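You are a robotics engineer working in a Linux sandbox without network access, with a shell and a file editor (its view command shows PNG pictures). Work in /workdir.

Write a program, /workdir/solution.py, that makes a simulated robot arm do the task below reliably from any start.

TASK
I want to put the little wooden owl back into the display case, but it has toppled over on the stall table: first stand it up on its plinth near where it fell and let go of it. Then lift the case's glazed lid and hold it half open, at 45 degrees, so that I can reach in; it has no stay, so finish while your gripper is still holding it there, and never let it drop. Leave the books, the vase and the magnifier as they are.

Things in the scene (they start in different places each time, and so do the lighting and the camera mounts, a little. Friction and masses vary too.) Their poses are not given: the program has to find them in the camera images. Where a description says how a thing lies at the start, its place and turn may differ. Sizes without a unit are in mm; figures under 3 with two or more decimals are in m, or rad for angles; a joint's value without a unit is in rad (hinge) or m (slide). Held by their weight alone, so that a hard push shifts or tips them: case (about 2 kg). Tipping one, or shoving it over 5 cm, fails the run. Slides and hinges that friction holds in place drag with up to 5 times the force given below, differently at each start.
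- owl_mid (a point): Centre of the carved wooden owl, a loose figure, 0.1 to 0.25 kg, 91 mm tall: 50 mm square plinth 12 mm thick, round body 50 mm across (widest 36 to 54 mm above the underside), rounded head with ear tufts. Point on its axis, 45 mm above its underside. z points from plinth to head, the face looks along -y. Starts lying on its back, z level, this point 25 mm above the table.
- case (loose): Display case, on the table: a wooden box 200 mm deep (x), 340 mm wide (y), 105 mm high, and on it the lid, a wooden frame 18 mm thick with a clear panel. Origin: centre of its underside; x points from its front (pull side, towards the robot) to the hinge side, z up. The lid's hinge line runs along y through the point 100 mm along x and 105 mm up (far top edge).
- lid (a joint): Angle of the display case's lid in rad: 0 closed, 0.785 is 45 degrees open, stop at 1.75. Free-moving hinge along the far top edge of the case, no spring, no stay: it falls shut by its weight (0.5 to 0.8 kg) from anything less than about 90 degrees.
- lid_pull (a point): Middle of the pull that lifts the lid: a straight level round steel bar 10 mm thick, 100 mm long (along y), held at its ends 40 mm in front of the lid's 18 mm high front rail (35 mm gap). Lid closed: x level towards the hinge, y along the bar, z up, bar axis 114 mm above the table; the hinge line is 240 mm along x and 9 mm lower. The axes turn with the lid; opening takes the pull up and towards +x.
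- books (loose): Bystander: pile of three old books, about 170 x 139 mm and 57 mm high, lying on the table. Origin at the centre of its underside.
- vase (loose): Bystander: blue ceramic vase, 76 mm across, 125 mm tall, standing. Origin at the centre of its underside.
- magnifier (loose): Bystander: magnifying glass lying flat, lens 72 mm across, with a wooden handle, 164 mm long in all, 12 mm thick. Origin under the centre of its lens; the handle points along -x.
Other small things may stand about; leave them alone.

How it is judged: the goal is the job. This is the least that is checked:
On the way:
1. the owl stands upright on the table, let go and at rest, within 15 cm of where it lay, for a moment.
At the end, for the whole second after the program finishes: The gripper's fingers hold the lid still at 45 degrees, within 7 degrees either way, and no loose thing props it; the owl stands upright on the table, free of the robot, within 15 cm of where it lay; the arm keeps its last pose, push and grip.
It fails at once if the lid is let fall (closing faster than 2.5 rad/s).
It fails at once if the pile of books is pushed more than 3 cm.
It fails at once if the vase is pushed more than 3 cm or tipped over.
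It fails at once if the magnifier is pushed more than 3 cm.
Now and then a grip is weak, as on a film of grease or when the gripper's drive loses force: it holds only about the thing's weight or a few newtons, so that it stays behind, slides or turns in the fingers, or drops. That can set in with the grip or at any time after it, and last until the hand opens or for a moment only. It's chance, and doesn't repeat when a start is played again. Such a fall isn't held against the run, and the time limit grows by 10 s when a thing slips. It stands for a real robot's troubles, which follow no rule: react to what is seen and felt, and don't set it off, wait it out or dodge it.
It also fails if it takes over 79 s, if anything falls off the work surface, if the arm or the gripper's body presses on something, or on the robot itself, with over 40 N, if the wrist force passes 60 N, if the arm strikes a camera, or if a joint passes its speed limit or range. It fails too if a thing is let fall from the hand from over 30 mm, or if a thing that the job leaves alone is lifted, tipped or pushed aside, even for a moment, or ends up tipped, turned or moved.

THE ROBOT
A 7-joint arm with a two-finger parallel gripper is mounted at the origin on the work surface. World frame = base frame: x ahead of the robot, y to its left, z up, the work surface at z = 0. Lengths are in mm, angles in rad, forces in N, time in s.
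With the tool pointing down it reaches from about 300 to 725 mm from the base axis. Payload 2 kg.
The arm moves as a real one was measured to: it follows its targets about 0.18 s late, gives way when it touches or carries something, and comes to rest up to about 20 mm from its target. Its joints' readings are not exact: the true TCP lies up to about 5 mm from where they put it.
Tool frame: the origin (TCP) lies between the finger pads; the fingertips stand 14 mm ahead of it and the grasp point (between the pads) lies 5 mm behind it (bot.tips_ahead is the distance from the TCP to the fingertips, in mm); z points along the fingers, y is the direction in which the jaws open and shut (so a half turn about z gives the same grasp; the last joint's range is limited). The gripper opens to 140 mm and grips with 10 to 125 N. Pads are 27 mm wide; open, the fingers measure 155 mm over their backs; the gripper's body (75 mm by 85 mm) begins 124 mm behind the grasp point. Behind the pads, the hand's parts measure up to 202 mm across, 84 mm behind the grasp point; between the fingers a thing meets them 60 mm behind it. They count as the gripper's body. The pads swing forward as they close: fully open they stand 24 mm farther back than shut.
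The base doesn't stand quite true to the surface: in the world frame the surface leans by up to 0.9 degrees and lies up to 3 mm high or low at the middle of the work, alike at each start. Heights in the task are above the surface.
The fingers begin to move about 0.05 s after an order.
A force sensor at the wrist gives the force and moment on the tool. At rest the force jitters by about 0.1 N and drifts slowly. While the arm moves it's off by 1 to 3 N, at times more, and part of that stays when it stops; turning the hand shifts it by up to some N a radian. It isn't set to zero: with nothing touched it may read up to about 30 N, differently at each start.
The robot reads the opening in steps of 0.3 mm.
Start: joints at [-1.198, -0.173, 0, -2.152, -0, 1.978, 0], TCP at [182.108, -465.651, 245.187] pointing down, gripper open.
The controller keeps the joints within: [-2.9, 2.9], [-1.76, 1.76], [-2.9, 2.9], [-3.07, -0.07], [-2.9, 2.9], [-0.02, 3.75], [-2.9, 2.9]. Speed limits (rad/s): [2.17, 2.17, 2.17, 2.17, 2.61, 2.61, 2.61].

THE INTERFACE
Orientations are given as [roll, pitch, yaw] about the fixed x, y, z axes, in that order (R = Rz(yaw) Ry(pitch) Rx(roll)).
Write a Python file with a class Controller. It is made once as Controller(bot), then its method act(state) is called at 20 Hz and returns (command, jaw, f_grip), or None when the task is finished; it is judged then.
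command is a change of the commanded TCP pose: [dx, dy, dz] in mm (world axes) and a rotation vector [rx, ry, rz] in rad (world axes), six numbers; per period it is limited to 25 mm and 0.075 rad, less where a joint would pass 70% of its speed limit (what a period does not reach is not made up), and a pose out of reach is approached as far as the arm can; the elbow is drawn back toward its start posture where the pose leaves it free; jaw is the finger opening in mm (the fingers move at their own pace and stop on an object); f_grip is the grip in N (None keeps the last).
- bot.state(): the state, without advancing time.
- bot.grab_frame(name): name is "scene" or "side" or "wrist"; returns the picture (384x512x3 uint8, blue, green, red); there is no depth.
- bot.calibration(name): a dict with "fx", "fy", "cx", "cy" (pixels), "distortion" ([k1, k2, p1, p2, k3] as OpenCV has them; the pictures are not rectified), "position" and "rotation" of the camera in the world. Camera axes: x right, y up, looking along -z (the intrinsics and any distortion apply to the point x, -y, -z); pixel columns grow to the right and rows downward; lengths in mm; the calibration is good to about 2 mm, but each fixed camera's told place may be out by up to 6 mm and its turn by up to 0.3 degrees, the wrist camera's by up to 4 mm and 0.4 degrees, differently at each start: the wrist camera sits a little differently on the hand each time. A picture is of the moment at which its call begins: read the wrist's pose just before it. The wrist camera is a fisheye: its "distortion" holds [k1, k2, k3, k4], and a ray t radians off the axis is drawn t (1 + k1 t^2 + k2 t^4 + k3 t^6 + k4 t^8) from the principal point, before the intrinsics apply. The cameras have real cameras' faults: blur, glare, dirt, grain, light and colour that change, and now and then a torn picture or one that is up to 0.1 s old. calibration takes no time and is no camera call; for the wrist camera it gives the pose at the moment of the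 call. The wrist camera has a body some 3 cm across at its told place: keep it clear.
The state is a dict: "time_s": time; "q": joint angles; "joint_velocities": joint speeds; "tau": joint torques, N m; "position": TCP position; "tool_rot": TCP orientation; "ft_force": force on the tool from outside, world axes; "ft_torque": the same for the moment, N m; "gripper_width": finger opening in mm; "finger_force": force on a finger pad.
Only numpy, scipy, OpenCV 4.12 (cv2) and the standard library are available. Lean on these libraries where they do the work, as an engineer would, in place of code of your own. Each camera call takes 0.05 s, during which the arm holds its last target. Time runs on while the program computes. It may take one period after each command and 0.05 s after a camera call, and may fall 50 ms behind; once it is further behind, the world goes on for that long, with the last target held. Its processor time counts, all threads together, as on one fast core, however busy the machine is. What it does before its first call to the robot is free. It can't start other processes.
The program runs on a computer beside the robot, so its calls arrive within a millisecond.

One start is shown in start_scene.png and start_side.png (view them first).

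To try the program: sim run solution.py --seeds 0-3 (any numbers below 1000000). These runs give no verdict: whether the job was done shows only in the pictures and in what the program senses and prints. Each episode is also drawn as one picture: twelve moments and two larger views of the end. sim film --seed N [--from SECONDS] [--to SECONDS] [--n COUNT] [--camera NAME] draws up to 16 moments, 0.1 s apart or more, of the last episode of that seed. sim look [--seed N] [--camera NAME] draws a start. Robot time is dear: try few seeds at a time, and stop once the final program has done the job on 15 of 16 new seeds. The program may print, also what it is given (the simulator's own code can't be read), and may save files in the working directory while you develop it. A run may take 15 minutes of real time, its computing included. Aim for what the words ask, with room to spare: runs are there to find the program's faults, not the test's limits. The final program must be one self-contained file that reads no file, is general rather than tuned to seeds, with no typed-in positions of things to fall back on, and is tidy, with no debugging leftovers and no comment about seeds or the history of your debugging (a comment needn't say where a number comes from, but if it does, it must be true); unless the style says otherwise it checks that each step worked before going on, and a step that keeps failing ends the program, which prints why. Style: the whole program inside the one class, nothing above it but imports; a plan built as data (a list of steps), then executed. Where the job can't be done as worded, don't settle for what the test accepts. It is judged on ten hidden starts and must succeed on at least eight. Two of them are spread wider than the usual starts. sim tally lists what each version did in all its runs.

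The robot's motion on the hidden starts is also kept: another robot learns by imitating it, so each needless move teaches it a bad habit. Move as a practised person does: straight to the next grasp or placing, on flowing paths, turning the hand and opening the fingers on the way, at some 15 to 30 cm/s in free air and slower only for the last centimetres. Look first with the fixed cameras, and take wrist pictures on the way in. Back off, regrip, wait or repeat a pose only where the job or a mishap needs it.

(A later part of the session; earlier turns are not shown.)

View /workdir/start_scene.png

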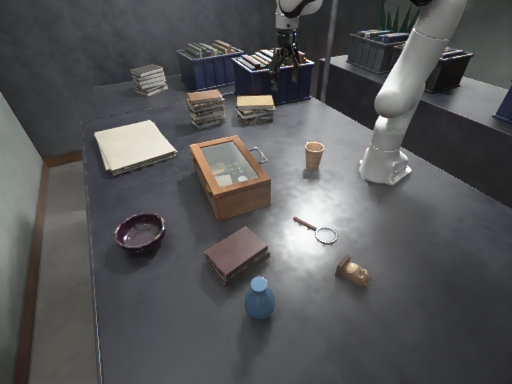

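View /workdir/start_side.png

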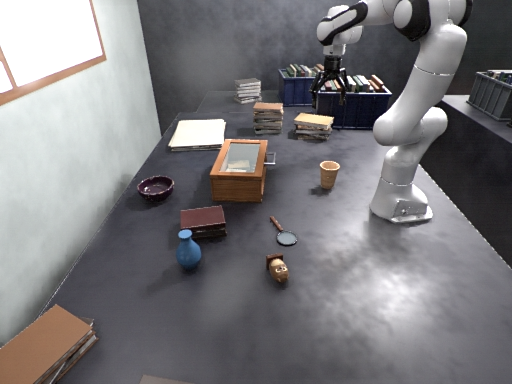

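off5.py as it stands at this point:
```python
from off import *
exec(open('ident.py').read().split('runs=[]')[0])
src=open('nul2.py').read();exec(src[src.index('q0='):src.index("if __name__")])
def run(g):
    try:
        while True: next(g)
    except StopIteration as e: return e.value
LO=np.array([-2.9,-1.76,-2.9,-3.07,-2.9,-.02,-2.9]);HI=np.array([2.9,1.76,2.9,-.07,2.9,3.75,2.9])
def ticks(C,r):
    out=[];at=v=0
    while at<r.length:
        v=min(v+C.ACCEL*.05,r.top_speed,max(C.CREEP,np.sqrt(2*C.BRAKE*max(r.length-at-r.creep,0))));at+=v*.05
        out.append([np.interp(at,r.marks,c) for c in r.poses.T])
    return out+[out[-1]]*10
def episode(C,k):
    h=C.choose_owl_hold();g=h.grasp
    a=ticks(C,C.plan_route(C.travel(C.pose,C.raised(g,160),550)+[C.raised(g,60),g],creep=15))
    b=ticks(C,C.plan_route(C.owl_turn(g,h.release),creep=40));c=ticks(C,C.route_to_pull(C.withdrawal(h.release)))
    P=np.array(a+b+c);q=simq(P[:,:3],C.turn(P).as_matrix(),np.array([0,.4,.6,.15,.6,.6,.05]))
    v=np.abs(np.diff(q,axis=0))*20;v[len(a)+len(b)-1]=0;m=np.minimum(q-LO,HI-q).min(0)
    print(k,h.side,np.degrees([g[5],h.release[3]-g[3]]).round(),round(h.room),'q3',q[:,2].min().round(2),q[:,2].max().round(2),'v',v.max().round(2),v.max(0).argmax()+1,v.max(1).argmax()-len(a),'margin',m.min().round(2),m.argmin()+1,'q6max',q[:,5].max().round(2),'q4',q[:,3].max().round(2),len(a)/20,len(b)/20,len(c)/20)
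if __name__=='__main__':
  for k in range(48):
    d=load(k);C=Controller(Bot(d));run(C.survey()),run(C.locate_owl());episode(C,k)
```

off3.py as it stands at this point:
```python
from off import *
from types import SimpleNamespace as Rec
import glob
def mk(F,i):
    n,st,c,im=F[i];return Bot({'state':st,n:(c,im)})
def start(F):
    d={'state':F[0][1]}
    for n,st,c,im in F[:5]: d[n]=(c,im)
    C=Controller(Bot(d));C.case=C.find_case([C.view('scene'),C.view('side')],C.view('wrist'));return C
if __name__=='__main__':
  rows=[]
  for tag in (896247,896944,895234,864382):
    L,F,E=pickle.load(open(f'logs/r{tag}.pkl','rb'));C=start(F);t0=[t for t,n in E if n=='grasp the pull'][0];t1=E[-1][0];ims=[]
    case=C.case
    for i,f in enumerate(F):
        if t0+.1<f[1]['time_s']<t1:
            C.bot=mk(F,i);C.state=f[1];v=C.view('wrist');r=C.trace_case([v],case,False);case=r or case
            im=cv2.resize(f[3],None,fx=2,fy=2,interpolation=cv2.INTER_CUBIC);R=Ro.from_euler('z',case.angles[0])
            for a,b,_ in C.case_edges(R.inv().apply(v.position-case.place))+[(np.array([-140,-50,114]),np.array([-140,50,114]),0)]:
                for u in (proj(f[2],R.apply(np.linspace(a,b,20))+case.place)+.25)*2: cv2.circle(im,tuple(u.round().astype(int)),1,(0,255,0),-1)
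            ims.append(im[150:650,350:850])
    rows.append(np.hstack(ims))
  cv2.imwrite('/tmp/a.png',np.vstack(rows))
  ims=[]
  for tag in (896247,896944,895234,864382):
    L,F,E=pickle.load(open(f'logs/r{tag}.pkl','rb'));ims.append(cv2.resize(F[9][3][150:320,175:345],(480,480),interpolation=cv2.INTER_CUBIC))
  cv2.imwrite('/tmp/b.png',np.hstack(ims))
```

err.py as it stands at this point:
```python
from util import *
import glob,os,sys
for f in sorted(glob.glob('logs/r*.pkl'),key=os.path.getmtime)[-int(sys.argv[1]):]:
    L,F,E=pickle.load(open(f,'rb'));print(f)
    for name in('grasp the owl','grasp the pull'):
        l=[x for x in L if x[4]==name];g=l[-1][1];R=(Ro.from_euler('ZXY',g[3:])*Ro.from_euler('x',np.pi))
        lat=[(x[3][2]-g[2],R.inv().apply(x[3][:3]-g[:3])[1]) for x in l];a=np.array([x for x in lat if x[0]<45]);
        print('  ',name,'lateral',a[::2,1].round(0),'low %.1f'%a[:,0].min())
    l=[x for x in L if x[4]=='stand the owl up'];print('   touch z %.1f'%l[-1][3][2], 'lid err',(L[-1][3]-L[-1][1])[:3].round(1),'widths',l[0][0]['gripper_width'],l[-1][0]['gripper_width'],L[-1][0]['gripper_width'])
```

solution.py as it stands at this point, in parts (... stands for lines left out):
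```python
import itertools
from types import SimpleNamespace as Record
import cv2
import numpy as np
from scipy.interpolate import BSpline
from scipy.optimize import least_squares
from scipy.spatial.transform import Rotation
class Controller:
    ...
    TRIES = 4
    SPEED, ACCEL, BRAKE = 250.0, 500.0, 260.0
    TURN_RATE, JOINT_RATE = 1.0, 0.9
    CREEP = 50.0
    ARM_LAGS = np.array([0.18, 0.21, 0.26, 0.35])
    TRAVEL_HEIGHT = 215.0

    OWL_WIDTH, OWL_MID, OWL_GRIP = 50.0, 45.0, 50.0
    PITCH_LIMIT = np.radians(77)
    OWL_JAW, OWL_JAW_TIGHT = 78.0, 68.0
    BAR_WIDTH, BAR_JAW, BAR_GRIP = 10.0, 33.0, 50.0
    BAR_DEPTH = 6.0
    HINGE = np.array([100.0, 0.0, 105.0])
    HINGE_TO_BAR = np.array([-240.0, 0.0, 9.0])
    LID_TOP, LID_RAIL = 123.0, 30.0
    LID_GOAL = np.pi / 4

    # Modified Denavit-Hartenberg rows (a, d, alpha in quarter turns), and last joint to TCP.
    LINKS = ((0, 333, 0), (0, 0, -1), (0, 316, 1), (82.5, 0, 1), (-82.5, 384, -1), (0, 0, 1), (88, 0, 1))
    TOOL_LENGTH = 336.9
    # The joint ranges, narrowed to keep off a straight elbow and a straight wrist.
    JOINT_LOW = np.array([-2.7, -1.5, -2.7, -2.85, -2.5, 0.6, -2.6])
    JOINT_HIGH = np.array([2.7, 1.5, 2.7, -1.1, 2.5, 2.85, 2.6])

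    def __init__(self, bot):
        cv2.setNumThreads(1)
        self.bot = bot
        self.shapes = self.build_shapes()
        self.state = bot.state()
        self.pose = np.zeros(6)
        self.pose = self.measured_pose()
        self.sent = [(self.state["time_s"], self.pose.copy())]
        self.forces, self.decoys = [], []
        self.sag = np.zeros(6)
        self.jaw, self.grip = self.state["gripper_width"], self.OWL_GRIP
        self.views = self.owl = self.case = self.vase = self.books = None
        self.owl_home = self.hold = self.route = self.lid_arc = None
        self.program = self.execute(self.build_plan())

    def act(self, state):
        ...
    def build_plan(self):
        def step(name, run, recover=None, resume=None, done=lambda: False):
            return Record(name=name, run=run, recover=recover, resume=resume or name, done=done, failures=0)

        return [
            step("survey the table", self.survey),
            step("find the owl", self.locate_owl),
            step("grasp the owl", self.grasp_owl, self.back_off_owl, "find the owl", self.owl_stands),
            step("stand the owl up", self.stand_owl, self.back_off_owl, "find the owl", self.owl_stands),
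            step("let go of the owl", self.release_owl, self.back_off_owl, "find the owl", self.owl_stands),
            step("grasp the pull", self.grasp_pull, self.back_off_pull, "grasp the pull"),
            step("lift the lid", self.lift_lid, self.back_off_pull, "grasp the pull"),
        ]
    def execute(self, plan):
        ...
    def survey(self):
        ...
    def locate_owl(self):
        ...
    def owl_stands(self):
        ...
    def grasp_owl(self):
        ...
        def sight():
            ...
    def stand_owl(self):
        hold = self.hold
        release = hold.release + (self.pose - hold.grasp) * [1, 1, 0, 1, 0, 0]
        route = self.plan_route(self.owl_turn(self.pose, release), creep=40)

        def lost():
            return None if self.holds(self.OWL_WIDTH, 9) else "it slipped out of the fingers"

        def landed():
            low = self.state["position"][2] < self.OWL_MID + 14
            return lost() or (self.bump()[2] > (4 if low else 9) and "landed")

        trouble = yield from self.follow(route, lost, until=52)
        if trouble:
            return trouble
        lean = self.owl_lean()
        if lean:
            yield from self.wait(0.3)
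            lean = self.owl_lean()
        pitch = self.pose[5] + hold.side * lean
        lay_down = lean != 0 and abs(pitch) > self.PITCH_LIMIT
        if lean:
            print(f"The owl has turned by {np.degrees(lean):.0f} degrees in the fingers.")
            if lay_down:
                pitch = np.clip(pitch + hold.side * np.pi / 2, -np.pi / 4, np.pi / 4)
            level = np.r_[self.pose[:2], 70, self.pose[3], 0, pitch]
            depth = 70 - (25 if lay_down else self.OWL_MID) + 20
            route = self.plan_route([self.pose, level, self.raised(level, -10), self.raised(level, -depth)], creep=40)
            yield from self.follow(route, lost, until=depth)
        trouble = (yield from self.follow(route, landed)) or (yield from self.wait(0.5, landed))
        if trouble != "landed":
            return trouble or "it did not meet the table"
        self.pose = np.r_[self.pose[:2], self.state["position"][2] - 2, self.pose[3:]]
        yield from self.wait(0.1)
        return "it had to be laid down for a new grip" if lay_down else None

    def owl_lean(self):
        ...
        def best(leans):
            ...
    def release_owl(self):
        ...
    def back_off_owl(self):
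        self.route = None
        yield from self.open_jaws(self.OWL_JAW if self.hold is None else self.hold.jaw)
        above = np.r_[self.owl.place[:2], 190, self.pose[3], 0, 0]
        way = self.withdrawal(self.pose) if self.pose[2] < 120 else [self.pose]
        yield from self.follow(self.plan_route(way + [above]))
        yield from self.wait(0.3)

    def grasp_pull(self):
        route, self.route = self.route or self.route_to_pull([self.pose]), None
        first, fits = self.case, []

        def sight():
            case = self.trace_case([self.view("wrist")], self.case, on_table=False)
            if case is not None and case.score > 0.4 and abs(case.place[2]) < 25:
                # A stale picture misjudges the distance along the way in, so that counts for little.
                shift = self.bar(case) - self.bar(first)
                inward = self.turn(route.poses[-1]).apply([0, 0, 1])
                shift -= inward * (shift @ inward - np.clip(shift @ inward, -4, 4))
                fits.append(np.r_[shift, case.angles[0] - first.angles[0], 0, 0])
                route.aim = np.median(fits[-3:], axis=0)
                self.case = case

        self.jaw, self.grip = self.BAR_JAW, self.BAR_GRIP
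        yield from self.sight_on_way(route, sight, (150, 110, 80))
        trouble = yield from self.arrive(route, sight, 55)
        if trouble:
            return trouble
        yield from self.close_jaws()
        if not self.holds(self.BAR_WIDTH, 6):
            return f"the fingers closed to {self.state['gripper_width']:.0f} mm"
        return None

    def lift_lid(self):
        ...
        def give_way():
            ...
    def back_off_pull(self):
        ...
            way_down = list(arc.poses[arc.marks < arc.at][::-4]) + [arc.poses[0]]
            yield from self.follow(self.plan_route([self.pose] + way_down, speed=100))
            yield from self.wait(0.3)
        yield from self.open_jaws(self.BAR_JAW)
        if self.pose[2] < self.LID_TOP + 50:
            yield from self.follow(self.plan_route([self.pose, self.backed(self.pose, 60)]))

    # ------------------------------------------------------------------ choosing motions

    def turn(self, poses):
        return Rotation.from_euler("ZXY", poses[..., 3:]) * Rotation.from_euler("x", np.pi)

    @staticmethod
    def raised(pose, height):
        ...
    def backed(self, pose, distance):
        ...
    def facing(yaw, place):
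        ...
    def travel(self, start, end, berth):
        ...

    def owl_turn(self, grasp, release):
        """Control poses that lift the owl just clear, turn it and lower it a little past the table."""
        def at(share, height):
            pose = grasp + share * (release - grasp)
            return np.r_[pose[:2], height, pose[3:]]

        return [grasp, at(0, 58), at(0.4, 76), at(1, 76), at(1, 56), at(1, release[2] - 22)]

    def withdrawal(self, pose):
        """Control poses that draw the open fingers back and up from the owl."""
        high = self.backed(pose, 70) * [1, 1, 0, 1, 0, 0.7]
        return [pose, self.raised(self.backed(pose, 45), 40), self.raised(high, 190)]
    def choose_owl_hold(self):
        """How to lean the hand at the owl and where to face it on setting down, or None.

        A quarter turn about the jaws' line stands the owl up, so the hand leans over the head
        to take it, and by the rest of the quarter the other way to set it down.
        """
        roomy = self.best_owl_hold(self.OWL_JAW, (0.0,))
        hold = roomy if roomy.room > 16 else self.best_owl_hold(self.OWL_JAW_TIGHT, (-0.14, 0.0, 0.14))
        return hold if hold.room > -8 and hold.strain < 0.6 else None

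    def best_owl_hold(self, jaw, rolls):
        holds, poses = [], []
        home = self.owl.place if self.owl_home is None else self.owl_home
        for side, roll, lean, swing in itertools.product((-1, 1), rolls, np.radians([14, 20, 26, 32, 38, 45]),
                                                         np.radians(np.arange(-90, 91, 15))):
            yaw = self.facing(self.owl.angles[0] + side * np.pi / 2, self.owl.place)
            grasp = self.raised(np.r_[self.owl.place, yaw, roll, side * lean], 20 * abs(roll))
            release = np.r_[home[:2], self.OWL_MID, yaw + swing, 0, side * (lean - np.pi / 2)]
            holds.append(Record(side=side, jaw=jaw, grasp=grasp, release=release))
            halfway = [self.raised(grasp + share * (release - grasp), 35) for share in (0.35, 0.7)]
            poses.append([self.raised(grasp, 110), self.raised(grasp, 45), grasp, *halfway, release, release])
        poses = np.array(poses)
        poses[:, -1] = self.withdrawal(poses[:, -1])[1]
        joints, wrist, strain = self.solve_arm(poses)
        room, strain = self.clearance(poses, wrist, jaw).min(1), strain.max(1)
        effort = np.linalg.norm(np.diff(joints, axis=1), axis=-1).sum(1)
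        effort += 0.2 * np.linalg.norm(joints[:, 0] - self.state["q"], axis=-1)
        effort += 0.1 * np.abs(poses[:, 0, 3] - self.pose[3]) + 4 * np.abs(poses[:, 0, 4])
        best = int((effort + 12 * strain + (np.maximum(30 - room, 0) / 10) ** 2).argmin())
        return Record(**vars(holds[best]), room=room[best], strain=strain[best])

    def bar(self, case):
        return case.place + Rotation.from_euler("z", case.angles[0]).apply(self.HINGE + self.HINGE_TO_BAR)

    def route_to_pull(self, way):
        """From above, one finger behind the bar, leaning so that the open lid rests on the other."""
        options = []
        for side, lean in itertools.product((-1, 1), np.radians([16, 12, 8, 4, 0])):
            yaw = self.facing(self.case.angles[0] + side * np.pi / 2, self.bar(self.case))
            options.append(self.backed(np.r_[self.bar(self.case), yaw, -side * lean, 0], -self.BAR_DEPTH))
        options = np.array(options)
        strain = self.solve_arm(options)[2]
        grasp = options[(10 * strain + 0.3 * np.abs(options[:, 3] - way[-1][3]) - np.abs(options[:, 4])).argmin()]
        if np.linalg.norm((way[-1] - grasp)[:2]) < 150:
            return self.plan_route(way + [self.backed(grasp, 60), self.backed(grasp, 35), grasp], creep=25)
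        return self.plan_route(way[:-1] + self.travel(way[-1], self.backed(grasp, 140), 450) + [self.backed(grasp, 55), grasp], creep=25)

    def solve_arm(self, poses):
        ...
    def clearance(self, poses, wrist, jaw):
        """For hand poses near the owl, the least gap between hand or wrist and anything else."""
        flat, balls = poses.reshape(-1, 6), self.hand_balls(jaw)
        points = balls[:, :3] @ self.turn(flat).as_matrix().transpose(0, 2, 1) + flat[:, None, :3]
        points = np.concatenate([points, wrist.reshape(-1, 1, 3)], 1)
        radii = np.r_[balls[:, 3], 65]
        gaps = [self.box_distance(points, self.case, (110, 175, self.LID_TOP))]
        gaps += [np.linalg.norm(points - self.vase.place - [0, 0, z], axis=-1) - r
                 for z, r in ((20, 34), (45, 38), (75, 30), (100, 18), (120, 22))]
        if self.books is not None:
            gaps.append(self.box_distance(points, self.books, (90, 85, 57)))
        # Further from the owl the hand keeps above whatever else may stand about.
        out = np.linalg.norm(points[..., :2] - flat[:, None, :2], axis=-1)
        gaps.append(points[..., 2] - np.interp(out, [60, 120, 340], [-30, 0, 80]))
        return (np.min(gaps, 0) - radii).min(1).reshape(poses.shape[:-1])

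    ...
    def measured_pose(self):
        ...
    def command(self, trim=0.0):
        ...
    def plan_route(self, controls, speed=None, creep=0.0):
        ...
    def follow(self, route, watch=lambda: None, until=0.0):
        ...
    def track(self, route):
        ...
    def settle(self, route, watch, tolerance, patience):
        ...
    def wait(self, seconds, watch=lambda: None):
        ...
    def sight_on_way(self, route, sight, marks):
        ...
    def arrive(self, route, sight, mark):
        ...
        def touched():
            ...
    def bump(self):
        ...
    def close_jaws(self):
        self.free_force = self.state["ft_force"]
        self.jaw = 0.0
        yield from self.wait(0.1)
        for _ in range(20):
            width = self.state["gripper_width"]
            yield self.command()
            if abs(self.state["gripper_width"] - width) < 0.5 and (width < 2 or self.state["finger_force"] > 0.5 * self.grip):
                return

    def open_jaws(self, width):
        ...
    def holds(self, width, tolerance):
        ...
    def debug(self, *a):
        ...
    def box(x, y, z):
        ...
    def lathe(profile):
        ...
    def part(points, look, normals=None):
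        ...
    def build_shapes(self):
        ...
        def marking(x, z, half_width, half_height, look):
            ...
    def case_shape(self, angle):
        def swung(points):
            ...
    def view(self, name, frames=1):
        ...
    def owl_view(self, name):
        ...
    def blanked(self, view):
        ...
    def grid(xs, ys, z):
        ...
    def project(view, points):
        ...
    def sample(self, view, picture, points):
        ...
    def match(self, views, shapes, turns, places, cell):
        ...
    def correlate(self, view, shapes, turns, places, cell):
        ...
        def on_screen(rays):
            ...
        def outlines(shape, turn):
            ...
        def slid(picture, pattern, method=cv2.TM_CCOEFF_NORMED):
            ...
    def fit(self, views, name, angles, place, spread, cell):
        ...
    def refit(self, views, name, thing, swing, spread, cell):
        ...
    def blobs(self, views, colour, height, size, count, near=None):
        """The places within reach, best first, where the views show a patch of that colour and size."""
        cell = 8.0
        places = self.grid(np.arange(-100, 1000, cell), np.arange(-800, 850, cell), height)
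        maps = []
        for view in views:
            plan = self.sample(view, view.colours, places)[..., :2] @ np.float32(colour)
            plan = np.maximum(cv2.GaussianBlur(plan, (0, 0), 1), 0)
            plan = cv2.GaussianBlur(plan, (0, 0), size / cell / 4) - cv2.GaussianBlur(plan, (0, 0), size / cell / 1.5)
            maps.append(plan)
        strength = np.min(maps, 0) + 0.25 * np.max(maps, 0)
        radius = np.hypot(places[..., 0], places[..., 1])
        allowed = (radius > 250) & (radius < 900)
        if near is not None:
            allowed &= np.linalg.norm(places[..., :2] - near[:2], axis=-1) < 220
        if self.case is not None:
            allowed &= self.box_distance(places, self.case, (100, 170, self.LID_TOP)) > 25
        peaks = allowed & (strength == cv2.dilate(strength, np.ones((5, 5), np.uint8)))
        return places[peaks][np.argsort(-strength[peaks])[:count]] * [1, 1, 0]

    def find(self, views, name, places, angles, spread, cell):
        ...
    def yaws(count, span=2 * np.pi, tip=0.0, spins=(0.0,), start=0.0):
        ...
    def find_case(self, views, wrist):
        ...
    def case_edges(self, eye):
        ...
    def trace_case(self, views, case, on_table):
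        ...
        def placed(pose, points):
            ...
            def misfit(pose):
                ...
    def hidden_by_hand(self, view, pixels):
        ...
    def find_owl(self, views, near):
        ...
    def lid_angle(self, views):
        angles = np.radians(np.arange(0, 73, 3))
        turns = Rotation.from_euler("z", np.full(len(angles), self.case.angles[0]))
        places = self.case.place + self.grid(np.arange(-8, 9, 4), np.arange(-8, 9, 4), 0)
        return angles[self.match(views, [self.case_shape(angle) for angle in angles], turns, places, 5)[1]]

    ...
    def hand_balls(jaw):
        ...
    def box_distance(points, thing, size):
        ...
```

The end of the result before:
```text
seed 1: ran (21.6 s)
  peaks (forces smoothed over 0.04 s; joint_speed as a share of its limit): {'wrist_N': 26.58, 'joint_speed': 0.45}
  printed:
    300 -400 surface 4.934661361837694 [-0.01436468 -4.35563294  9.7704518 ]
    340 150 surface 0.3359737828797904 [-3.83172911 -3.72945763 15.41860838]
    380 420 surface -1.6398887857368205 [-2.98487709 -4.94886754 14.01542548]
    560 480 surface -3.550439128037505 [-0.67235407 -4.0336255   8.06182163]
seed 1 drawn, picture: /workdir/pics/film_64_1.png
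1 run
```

```bash
cd /workdir; python3 - <<'E'
s=open('solution.py').read()
def rep(a,b,new):
    global s
    i=s.index(a);j=s.index(b,i);s=s[:i]+new+s[j:]
s=s.replace("at(1, release[2] - 22)]","at(1, release[2] - 28)]").replace("self.OWL_MID) + 20","self.OWL_MID) + 24").replace("lost, until=52)","lost, until=58)").replace("self.owl_turn(self.pose, release), creep=40","self.owl_turn(self.pose, release), creep=44")
s=s.replace('''            step("grasp the pull", self.grasp_pull, self.back_off_pull, "grasp the pull"),
            step("lift the lid", self.lift_lid, self.back_off_pull, "grasp the pull"),
''','''            step("reach the pull", self.reach_pull, self.back_off_pull, done=lambda: self.at_pull),
            step("grip the pull", self.grip_pull, self.back_off_pull, "reach the pull"),
            step("lift the lid", self.lift_lid, self.shut_lid, "reach the pull"),
''')
s=s.replace("self.route = self.lid_arc = None","self.route = self.lid_shut = self.free_force = None\n        self.at_pull = False")
s=s.replace("def grasp_pull","def reach_pull")
rep("        trouble = yield from self.arrive(route, sight, 55)","    # ------------------------------------------------------------------ choosing",'''        return (yield from self.arrive(route, sight, 55))

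    def grip_pull(self):
        self.at_pull, self.lid_shut, self.free_force = False, self.pose, self.state["ft_force"]
        yield from self.close_jaws()
        if not self.holds(self.BAR_WIDTH, 6):
            return f"the fingers closed to {self.state['gripper_width']:.0f} mm"
        return None

    def lift_lid(self):
        route = self.plan_route(self.lid_arc(0, self.LID_GOAL), speed=150)
        hinge = self.lid_arc(0, np.pi)[[0, -1], :3].mean(0)
        firm_at = self.state["time_s"]

        def feel():
            """Minds the grip, and yields to a push along the lid so as not to drag the case about."""
            nonlocal firm_at
            spoke = (self.pose[:3] - hinge) / np.linalg.norm(self.pose[:3] - hinge)
            force = self.state["ft_force"] - self.free_force
            route.aim[:3] += 0.08 * (force @ spoke - np.clip(force @ spoke, -3, 3)) * spoke
            if self.state["finger_force"] > 0.4 * self.grip:
                firm_at = self.state["time_s"]
            if self.state["gripper_width"] < self.NOTHING:
                return "the pull slipped out of the fingers"
            if self.state["time_s"] - firm_at > 0.5:
                return "the grip has gone weak"
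            return "the lid resists" if np.linalg.norm(force) > 35 else None

        goal = self.LID_GOAL
        for _ in range(3):
            trouble = (yield from self.follow(route, feel)) or (yield from self.settle(route, feel, 4, 0.6))
            if trouble:
                return trouble
            miss = self.LID_GOAL - self.lid_angle([self.view("scene"), self.view("side")])
            if abs(miss) < np.radians(4):
                trouble = yield from self.wait(0.1, feel)
                return trouble or (yield from self.wait(0.6, feel) if firm_at < self.state["time_s"] else None)
            if abs(miss) > np.radians(15):
                break
            arc = self.lid_arc(goal, goal + miss)
            route, goal = self.plan_route(arc - arc[0] + self.pose, speed=100), goal + miss
        return f"the lid stands at {np.degrees(self.LID_GOAL - miss):.0f} degrees"

    def shut_lid(self):
        """Lowers the lid right down, if it is still in the hand, and opens the fingers for a new grip."""
        if self.state["gripper_width"] > self.NOTHING:
            rise = self.pose[2] - self.lid_shut[2]
            arc = self.lid_arc(np.arcsin(np.clip(rise / -self.HINGE_TO_BAR[0], 0, 1)), -0.03)
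            arc += np.outer(np.linspace(1, 0, len(arc)), self.pose - arc[0])
            route = self.plan_route(arc, speed=120, creep=15)
            yield from self.follow(route)
            yield from self.settle(route, lambda: None, 2, 0.5)
            self.pose = np.r_[self.pose[:2], self.state["position"][2], self.pose[3:]]
            self.at_pull = self.state["gripper_width"] > self.NOTHING
        yield from self.open_jaws(self.BAR_JAW)
        if not self.at_pull:
            yield from self.back_off_pull()

    def back_off_pull(self):
        yield from self.open_jaws(self.BAR_JAW)
        if self.pose[2] < self.LID_TOP + 40:
            yield from self.follow(self.plan_route([self.pose, self.backed(self.pose, 60)]))

''')
s=s.replace("    def route_to_pull(",'''    def lid_arc(self, start, end):
        """The hand poses that carry the pull from one lid angle to another."""
        spokes = Rotation.from_euler("y", np.linspace(start, end, 14)).apply(self.HINGE_TO_BAR) - self.HINGE_TO_BAR
        return self.lid_shut + np.c_[Rotation.from_euler("z", self.case.angles[0]).apply(spokes), np.zeros((14, 3))]

    def route_to_pull(''')
s=s.replace("    BAR_DEPTH = 6.0\n","    BAR_DEPTH = 6.0\n    NOTHING = 3.5  # fingers that close to less than this are empty\n")
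s=s.replace("angles = np.radians(np.arange(0, 73, 3))","angles = np.radians(np.r_[0:33:4, 34:57:1.5, 60:73:4])")
s=s.replace("self.sag = np.zeros(6)\n        self.jaw","self.sag = np.zeros(6)\n        self.jaw").replace('''        self.free_force = self.state["ft_force"]
        self.jaw = 0.0''','''        self.jaw = 0.0''')
s=s.replace("return trouble or (yield from self.wait(0.6, feel) if firm_at < self.state[\"time_s\"] else None)","""if not trouble and firm_at < self.state["time_s"]:
                    trouble = yield from self.wait(0.6, feel)
                return trouble""")
s=s.replace("(110, 175, self.LID_TOP)","(100, 170, self.LID_TOP)")
open('solution.py','w').write(s)
E
cat > off9.py <<'E'
from off5 import *
from types import SimpleNamespace as Rec
import io,contextlib
rng=np.random.default_rng(0);d=load(0);n=0
T=lambda x,y,a=0,z=0,tip=0:Rec(place=np.array([x,y,z],float),angles=np.array([np.radians(a),tip,0]),score=1)
while n<70:
    C=Controller(Bot(d));C.owl=T(rng.uniform(290,650),rng.uniform(120,530),rng.uniform(-35,85),25,-np.pi/2);C.vase=T(rng.uniform(520,770),rng.uniform(220,570))
    C.case=T(rng.uniform(430,670),rng.uniform(-420,-10),rng.uniform(-42,30));C.books=T(rng.uniform(570,780),rng.uniform(20,350),rng.uniform(-30,20))
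    p=C.owl.place
    if np.linalg.norm((p-C.vase.place)[:2])<102 or C.box_distance(p,C.case,(100,170,123))<64 or C.box_distance(p,C.books,(85,70,57))<64 or np.linalg.norm(p)>770: continue
    n+=1;o=io.StringIO();tag=(p[:2].round(),round(np.degrees(C.owl.angles[0])),C.bar(C.case)[:2].round(),round(np.degrees(C.case.angles[0])))
    try:
        with contextlib.redirect_stdout(o): episode(C,n)
    except AttributeError: print('NONE',*tag);continue
    l=o.getvalue();g=lambda key,i:float(l.split(key)[1].split()[i])
    if g('q3',1)>1.05 or g('margin',0)<.15 or g(' v ',0)>1.25 or g(']',0)<12 or g('q4',0)>-.9: print(*tag,'|',l,end='')
E
python3 off9.py; cat > off10.py <<'E'
from off3 import *
for f in sorted(glob.glob('logs/r*.pkl')):
    L,F,E=pickle.load(open(f,'rb'));C=start(F);v=[]
    for i in (-5,-4): C.bot=mk(F,i);v.append(C.view(F[i][0]))
    v2=[]
    for i in (-3,-2): C.bot=mk(F,i);v2.append(C.view(F[i][0]))
    t=time.process_time();a=C.lid_angle(v);t=time.process_time()-t
    print(f,np.degrees([a,C.lid_angle(v2),C.lid_angle(v[:1]),C.lid_angle(v[1:])]),round(t,3))
E
python3 off10.py
```

```text
[581. 350.] 0 [445.  10.] -15 | 10 -1 [-32.  30.] 10 q3 -0.09 0.47 v 0.94 2 103 margin 0.26 4 q6max 2.73 q4 -1.08 5.95 4.4 4.15
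[401. 231.] 69 [380.  34.] -19 | 13 -1 [-45.  60.] 21 q3 -0.18 1.76 v 1.0 3 -33 margin 0.22 4 q6max 3.03 q4 -1.29 5.65 5.65 4.15
NONE [642. 362.] 3 [ 337. -186.] 1
[502. 405.] -19 [ 519. -221.] -25 | 23 -1 [-20.  45.] 18 q3 -0.06 0.48 v 0.97 2 108 margin 0.14 7 q6max 2.73 q4 -1.14 6.15 4.8 4.85
[540. 200.] 82 [ 493. -202.] -8 | 30 -1 [-38. -60.] 7 q3 -0.01 1.47 v 4.64 2 -30 margin 0.52 4 q6max 2.77 q4 -1.76 5.35 4.7 4.05
[359. 148.] 58 [ 366. -268.] -16 | 32 -1 [-20. -60.] 29 q3 -0.18 0.9 v 0.9 2 100 margin 0.14 4 q6max 2.86 q4 -2.11 5.35 4.4 4.4
[548. 319.] 85 [ 368. -293.] -28 | 36 -1 [-45. -45.] 18 q3 -0.17 1.0 v 1.39 5 -39 margin 0.32 4 q6max 2.76 q4 -1.37 5.95 4.8 5.1
NONE [455. 510.] -31 [ 450. -328.] 0
[470. 202.] 77 [435. -48.] -8 | 46 -1 [-45.  75.] 29 q3 -0.31 1.84 v 1.05 3 -34 margin 0.21 4 q6max 3.39 q4 -1.23 5.8 6.05 4.25
[538. 431.] -26 [444. -85.] -29 | 54 -1 [-20.   0.] 0 q3 -0.05 2.35 v 1.26 2 129 margin -0.0 7 q6max 3.66 q4 -0.77 6.4 6.0 5.55
[386. 506.] -22 [353. -23.] -17 | 69 -1 [-20.  60.] 29 q3 0.0 0.52 v 0.97 7 47 margin -0.1 7 q6max 2.65 q4 -1.11 6.6 5.2 4.65
logs/r858992.pkl [44.5 44.5 44.5 44.5] 0.113
logs/r861755.pkl [41.5 41.5 38.5 43. ] 0.113
logs/r864382.pkl [43.  43.  44.5 43. ] 0.108
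logs/r868704.pkl [46.  44.5 46.  44.5] 0.117
logs/r877299.pkl [43. 43. 43. 43.] 0.117
logs/r878655.pkl [44.5 44.5 46.  44.5] 0.12
logs/r882000.pkl [44.5 44.5 46.  44.5] 0.116
logs/r885727.pkl [44.5 44.5 44.5 44.5] 0.111
logs/r892578.pkl [44.5 44.5 44.5 44.5] 0.115
logs/r895234.pkl [44.5 44.5 46.  40. ] 0.119
logs/r896247.pkl [46.  44.5 43.  46. ] 0.116
logs/r896944.pkl [44.5 44.5 44.5 44.5] 0.111
```

```bash
cd /workdir; python3 - <<'E'
s=open('solution.py').read()
def rep(a,b,new):
    global s
    i=s.index(a);j=s.index(b,i);s=s[:i]+new+s[j:]
rep("        roomy = self.best","    def best_owl_hold",'''        hold = self.best_owl_hold(self.OWL_JAW, (0.0,))
        if hold.room < 17 or hold.strain > 0.1:
            hold = min(hold, self.best_owl_hold(self.OWL_JAW_TIGHT, (-0.14, 0.0, 0.14)), key=lambda each: each.cost)
        return hold if hold.room > -8 and hold.strain < 0.7 else None

''')
rep("        best = int((effort","    def bar(",'''        # Arriving with the shoulder leaning back risks swinging the elbow over.
        effort += 6 * np.maximum(0.1 - joints[:, 0, 1], 0)
        cost = effort + 12 * strain + (np.maximum(30 - room, 0) / 10) ** 2
        best = int(cost.argmin())
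        return Record(**vars(holds[best]), room=room[best], strain=strain[best], cost=cost[best])

''')
s=s.replace("self.raised(grasp, 110), self.raised(grasp, 45)","self.raised(grasp, 120), self.raised(grasp, 45)")
s=s.replace("[-2.7, -1.5, -2.7, -2.85, -2.5, 0.6, -2.6]","[-2.7, -1.5, -2.7, -2.85, -2.5, 0.6, -2.55]").replace("2.5, 2.85, 2.6]","2.5, 2.85, 2.5]")
open('solution.py','w').write(s)
s=open('off9.py').read()
s=s.replace("print('NONE',*tag)","print('NONE',*tag,C.vase.place,C.best_owl_hold(68,(-.14,0,.14)))").replace("n<70","n<100")
open('off9.py','w').write(s)
E
python3 off9.py
```

```text
[331. 419.] 76 [512. -81.] 27 | 7 -1 [-45. -30.] 40 q3 0.0 2.1 v 1.62 3 -35 margin 0.55 4 q6max 2.71 q4 -2.0 6.3 4.25 4.6
[581. 350.] 0 [445.  10.] -15 | 10 1 [32. 30.] 10 q3 -0.07 0.42 v 0.95 2 103 margin 0.26 4 q6max 2.73 q4 -1.07 5.95 4.4 4.15
[401. 231.] 69 [380.  34.] -19 | 13 -1 [-38.  90.] 18 q3 -0.25 1.69 v 1.0 3 -30 margin 0.22 4 q6max 3.02 q4 -1.34 5.6 5.7 4.05
[456. 328.] 60 [338. -72.] -7 | 16 -1 [-45. -30.] 39 q3 -0.01 1.23 v 1.73 2 -36 margin 0.24 4 q6max 2.41 q4 -1.99 5.75 4.2 4.2
[540. 200.] 82 [ 493. -202.] -8 | 30 -1 [-38. -60.] 7 q3 -0.01 1.47 v 4.64 2 -30 margin 0.52 4 q6max 2.77 q4 -1.76 5.35 4.7 4.05
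[361. 381.] 60 [ 324. -253.] 17 | 31 -1 [-45. -15.] 40 q3 -0.44 1.21 v 1.5 2 -37 margin 0.28 4 q6max 2.54 q4 -2.05 6.1 4.05 5.2
[359. 148.] 58 [ 366. -268.] -16 | 32 -1 [-20. -60.] 29 q3 -0.18 0.9 v 0.9 2 100 margin 0.14 4 q6max 2.86 q4 -2.11 5.35 4.4 4.4
[548. 319.] 85 [ 368. -293.] -28 | 36 -1 [-45. -45.] 18 q3 -0.17 1.0 v 1.39 5 -39 margin 0.32 4 q6max 2.76 q4 -1.37 5.95 4.8 5.1
NONE [455. 510.] -31 [ 450. -328.] 0 [536.53 229.74   0.  ] namespace(side=-1, jaw=68, grasp=array([455.19, 509.56,  25.  ,  -2.12,   0.  ,  -0.35]), release=array([455.19, 509.56,  45.  ,  -0.81,   0.  ,   1.22]), room=np.float64(28.738327760689558), strain=np.float64(0.7123386045827226), cost=np.float64(14.618072074030195))
[470. 202.] 77 [435. -48.] -8 | 46 -1 [-38.  90.] 23 q3 -0.35 1.79 v 1.14 3 -34 margin 0.22 4 q6max 3.31 q4 -1.31 5.7 6.0 4.15
NONE [538. 431.] -26 [444. -85.] -29 [614.87 334.4    0.  ] namespace(side=1, jaw=68, grasp=array([537.65, 431.19,  27.8 ,   1.12,  -0.14,   0.45]), release=array([537.65, 431.19,  45.  ,  -0.45,   0.  ,  -1.12]), room=np.float64(17.10627532797433), strain=np.float64(1.0188872248384029), cost=np.float64(20.466484537766238))
[295. 187.] 0 [481. -22.] -36 | 63 1 [45. 15.] 40 q3 -0.98 0.57 v 1.09 7 104 margin 0.14 4 q6max 2.65 q4 -1.69 5.65 4.65 4.25
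[386. 506.] -22 [353. -23.] -17 | 69 -1 [-20.  60.] 29 q3 0.0 0.5 v 0.97 2 112 margin -0.0 7 q6max 2.55 q4 -0.99 6.6 5.0 4.65
NONE [543. 492.] -33 [531.  63.] -40 [670.93 254.06   0.  ] namespace(side=-1, jaw=68, grasp=array([542.63, 491.74,  27.8 ,  -2.15,  -0.14,  -0.35]), release=array([542.63, 491.74,  45.  ,  -2.15,   0.  ,   1.22]), room=np.float64(7.891918201885158), strain=np.float64(2.0399929040737987), cost=np.float64(36.49572068020998))
[512. 504.] -28 [471. -27.] -24 | 79 -1 [-14.  45.] -7 q3 -0.05 0.8 v 1.06 7 59 margin -0.09 7 q6max 2.84 q4 -0.69 6.75 5.5 4.5
[649. 388.] 20 [375.  62.] -36 | 86 -1 [-38. -60.] 17 q3 -0.2 1.23 v 1.4 3 60 margin 0.13 6 q6max 3.62 q4 -0.86 6.35 5.2 5.3
[530. 489.] -5 [ 320. -247.] 10 | 92 -1 [-20.  30.] 27 q3 -0.31 0.52 v 0.94 2 106 margin 0.23 4 q6max 2.57 q4 -0.75 6.65 4.7 5.75
[294. 200.] 82 [ 294. -226.] -11 | 98 -1 [-20. -30.] 29 q3 -0.12 0.85 v 0.91 2 95 margin 0.1 4 q6max 2.78 q4 -1.99 5.75 4.05 4.6
[323. 188.] 61 [ 387. -193.] -21 | 100 -1 [-38. -30.] 41 q3 -0.17 1.44 v 1.1 3 8 margin 0.1 4 q6max 2.84 q4 -2.14 5.65 4.45 4.15
```

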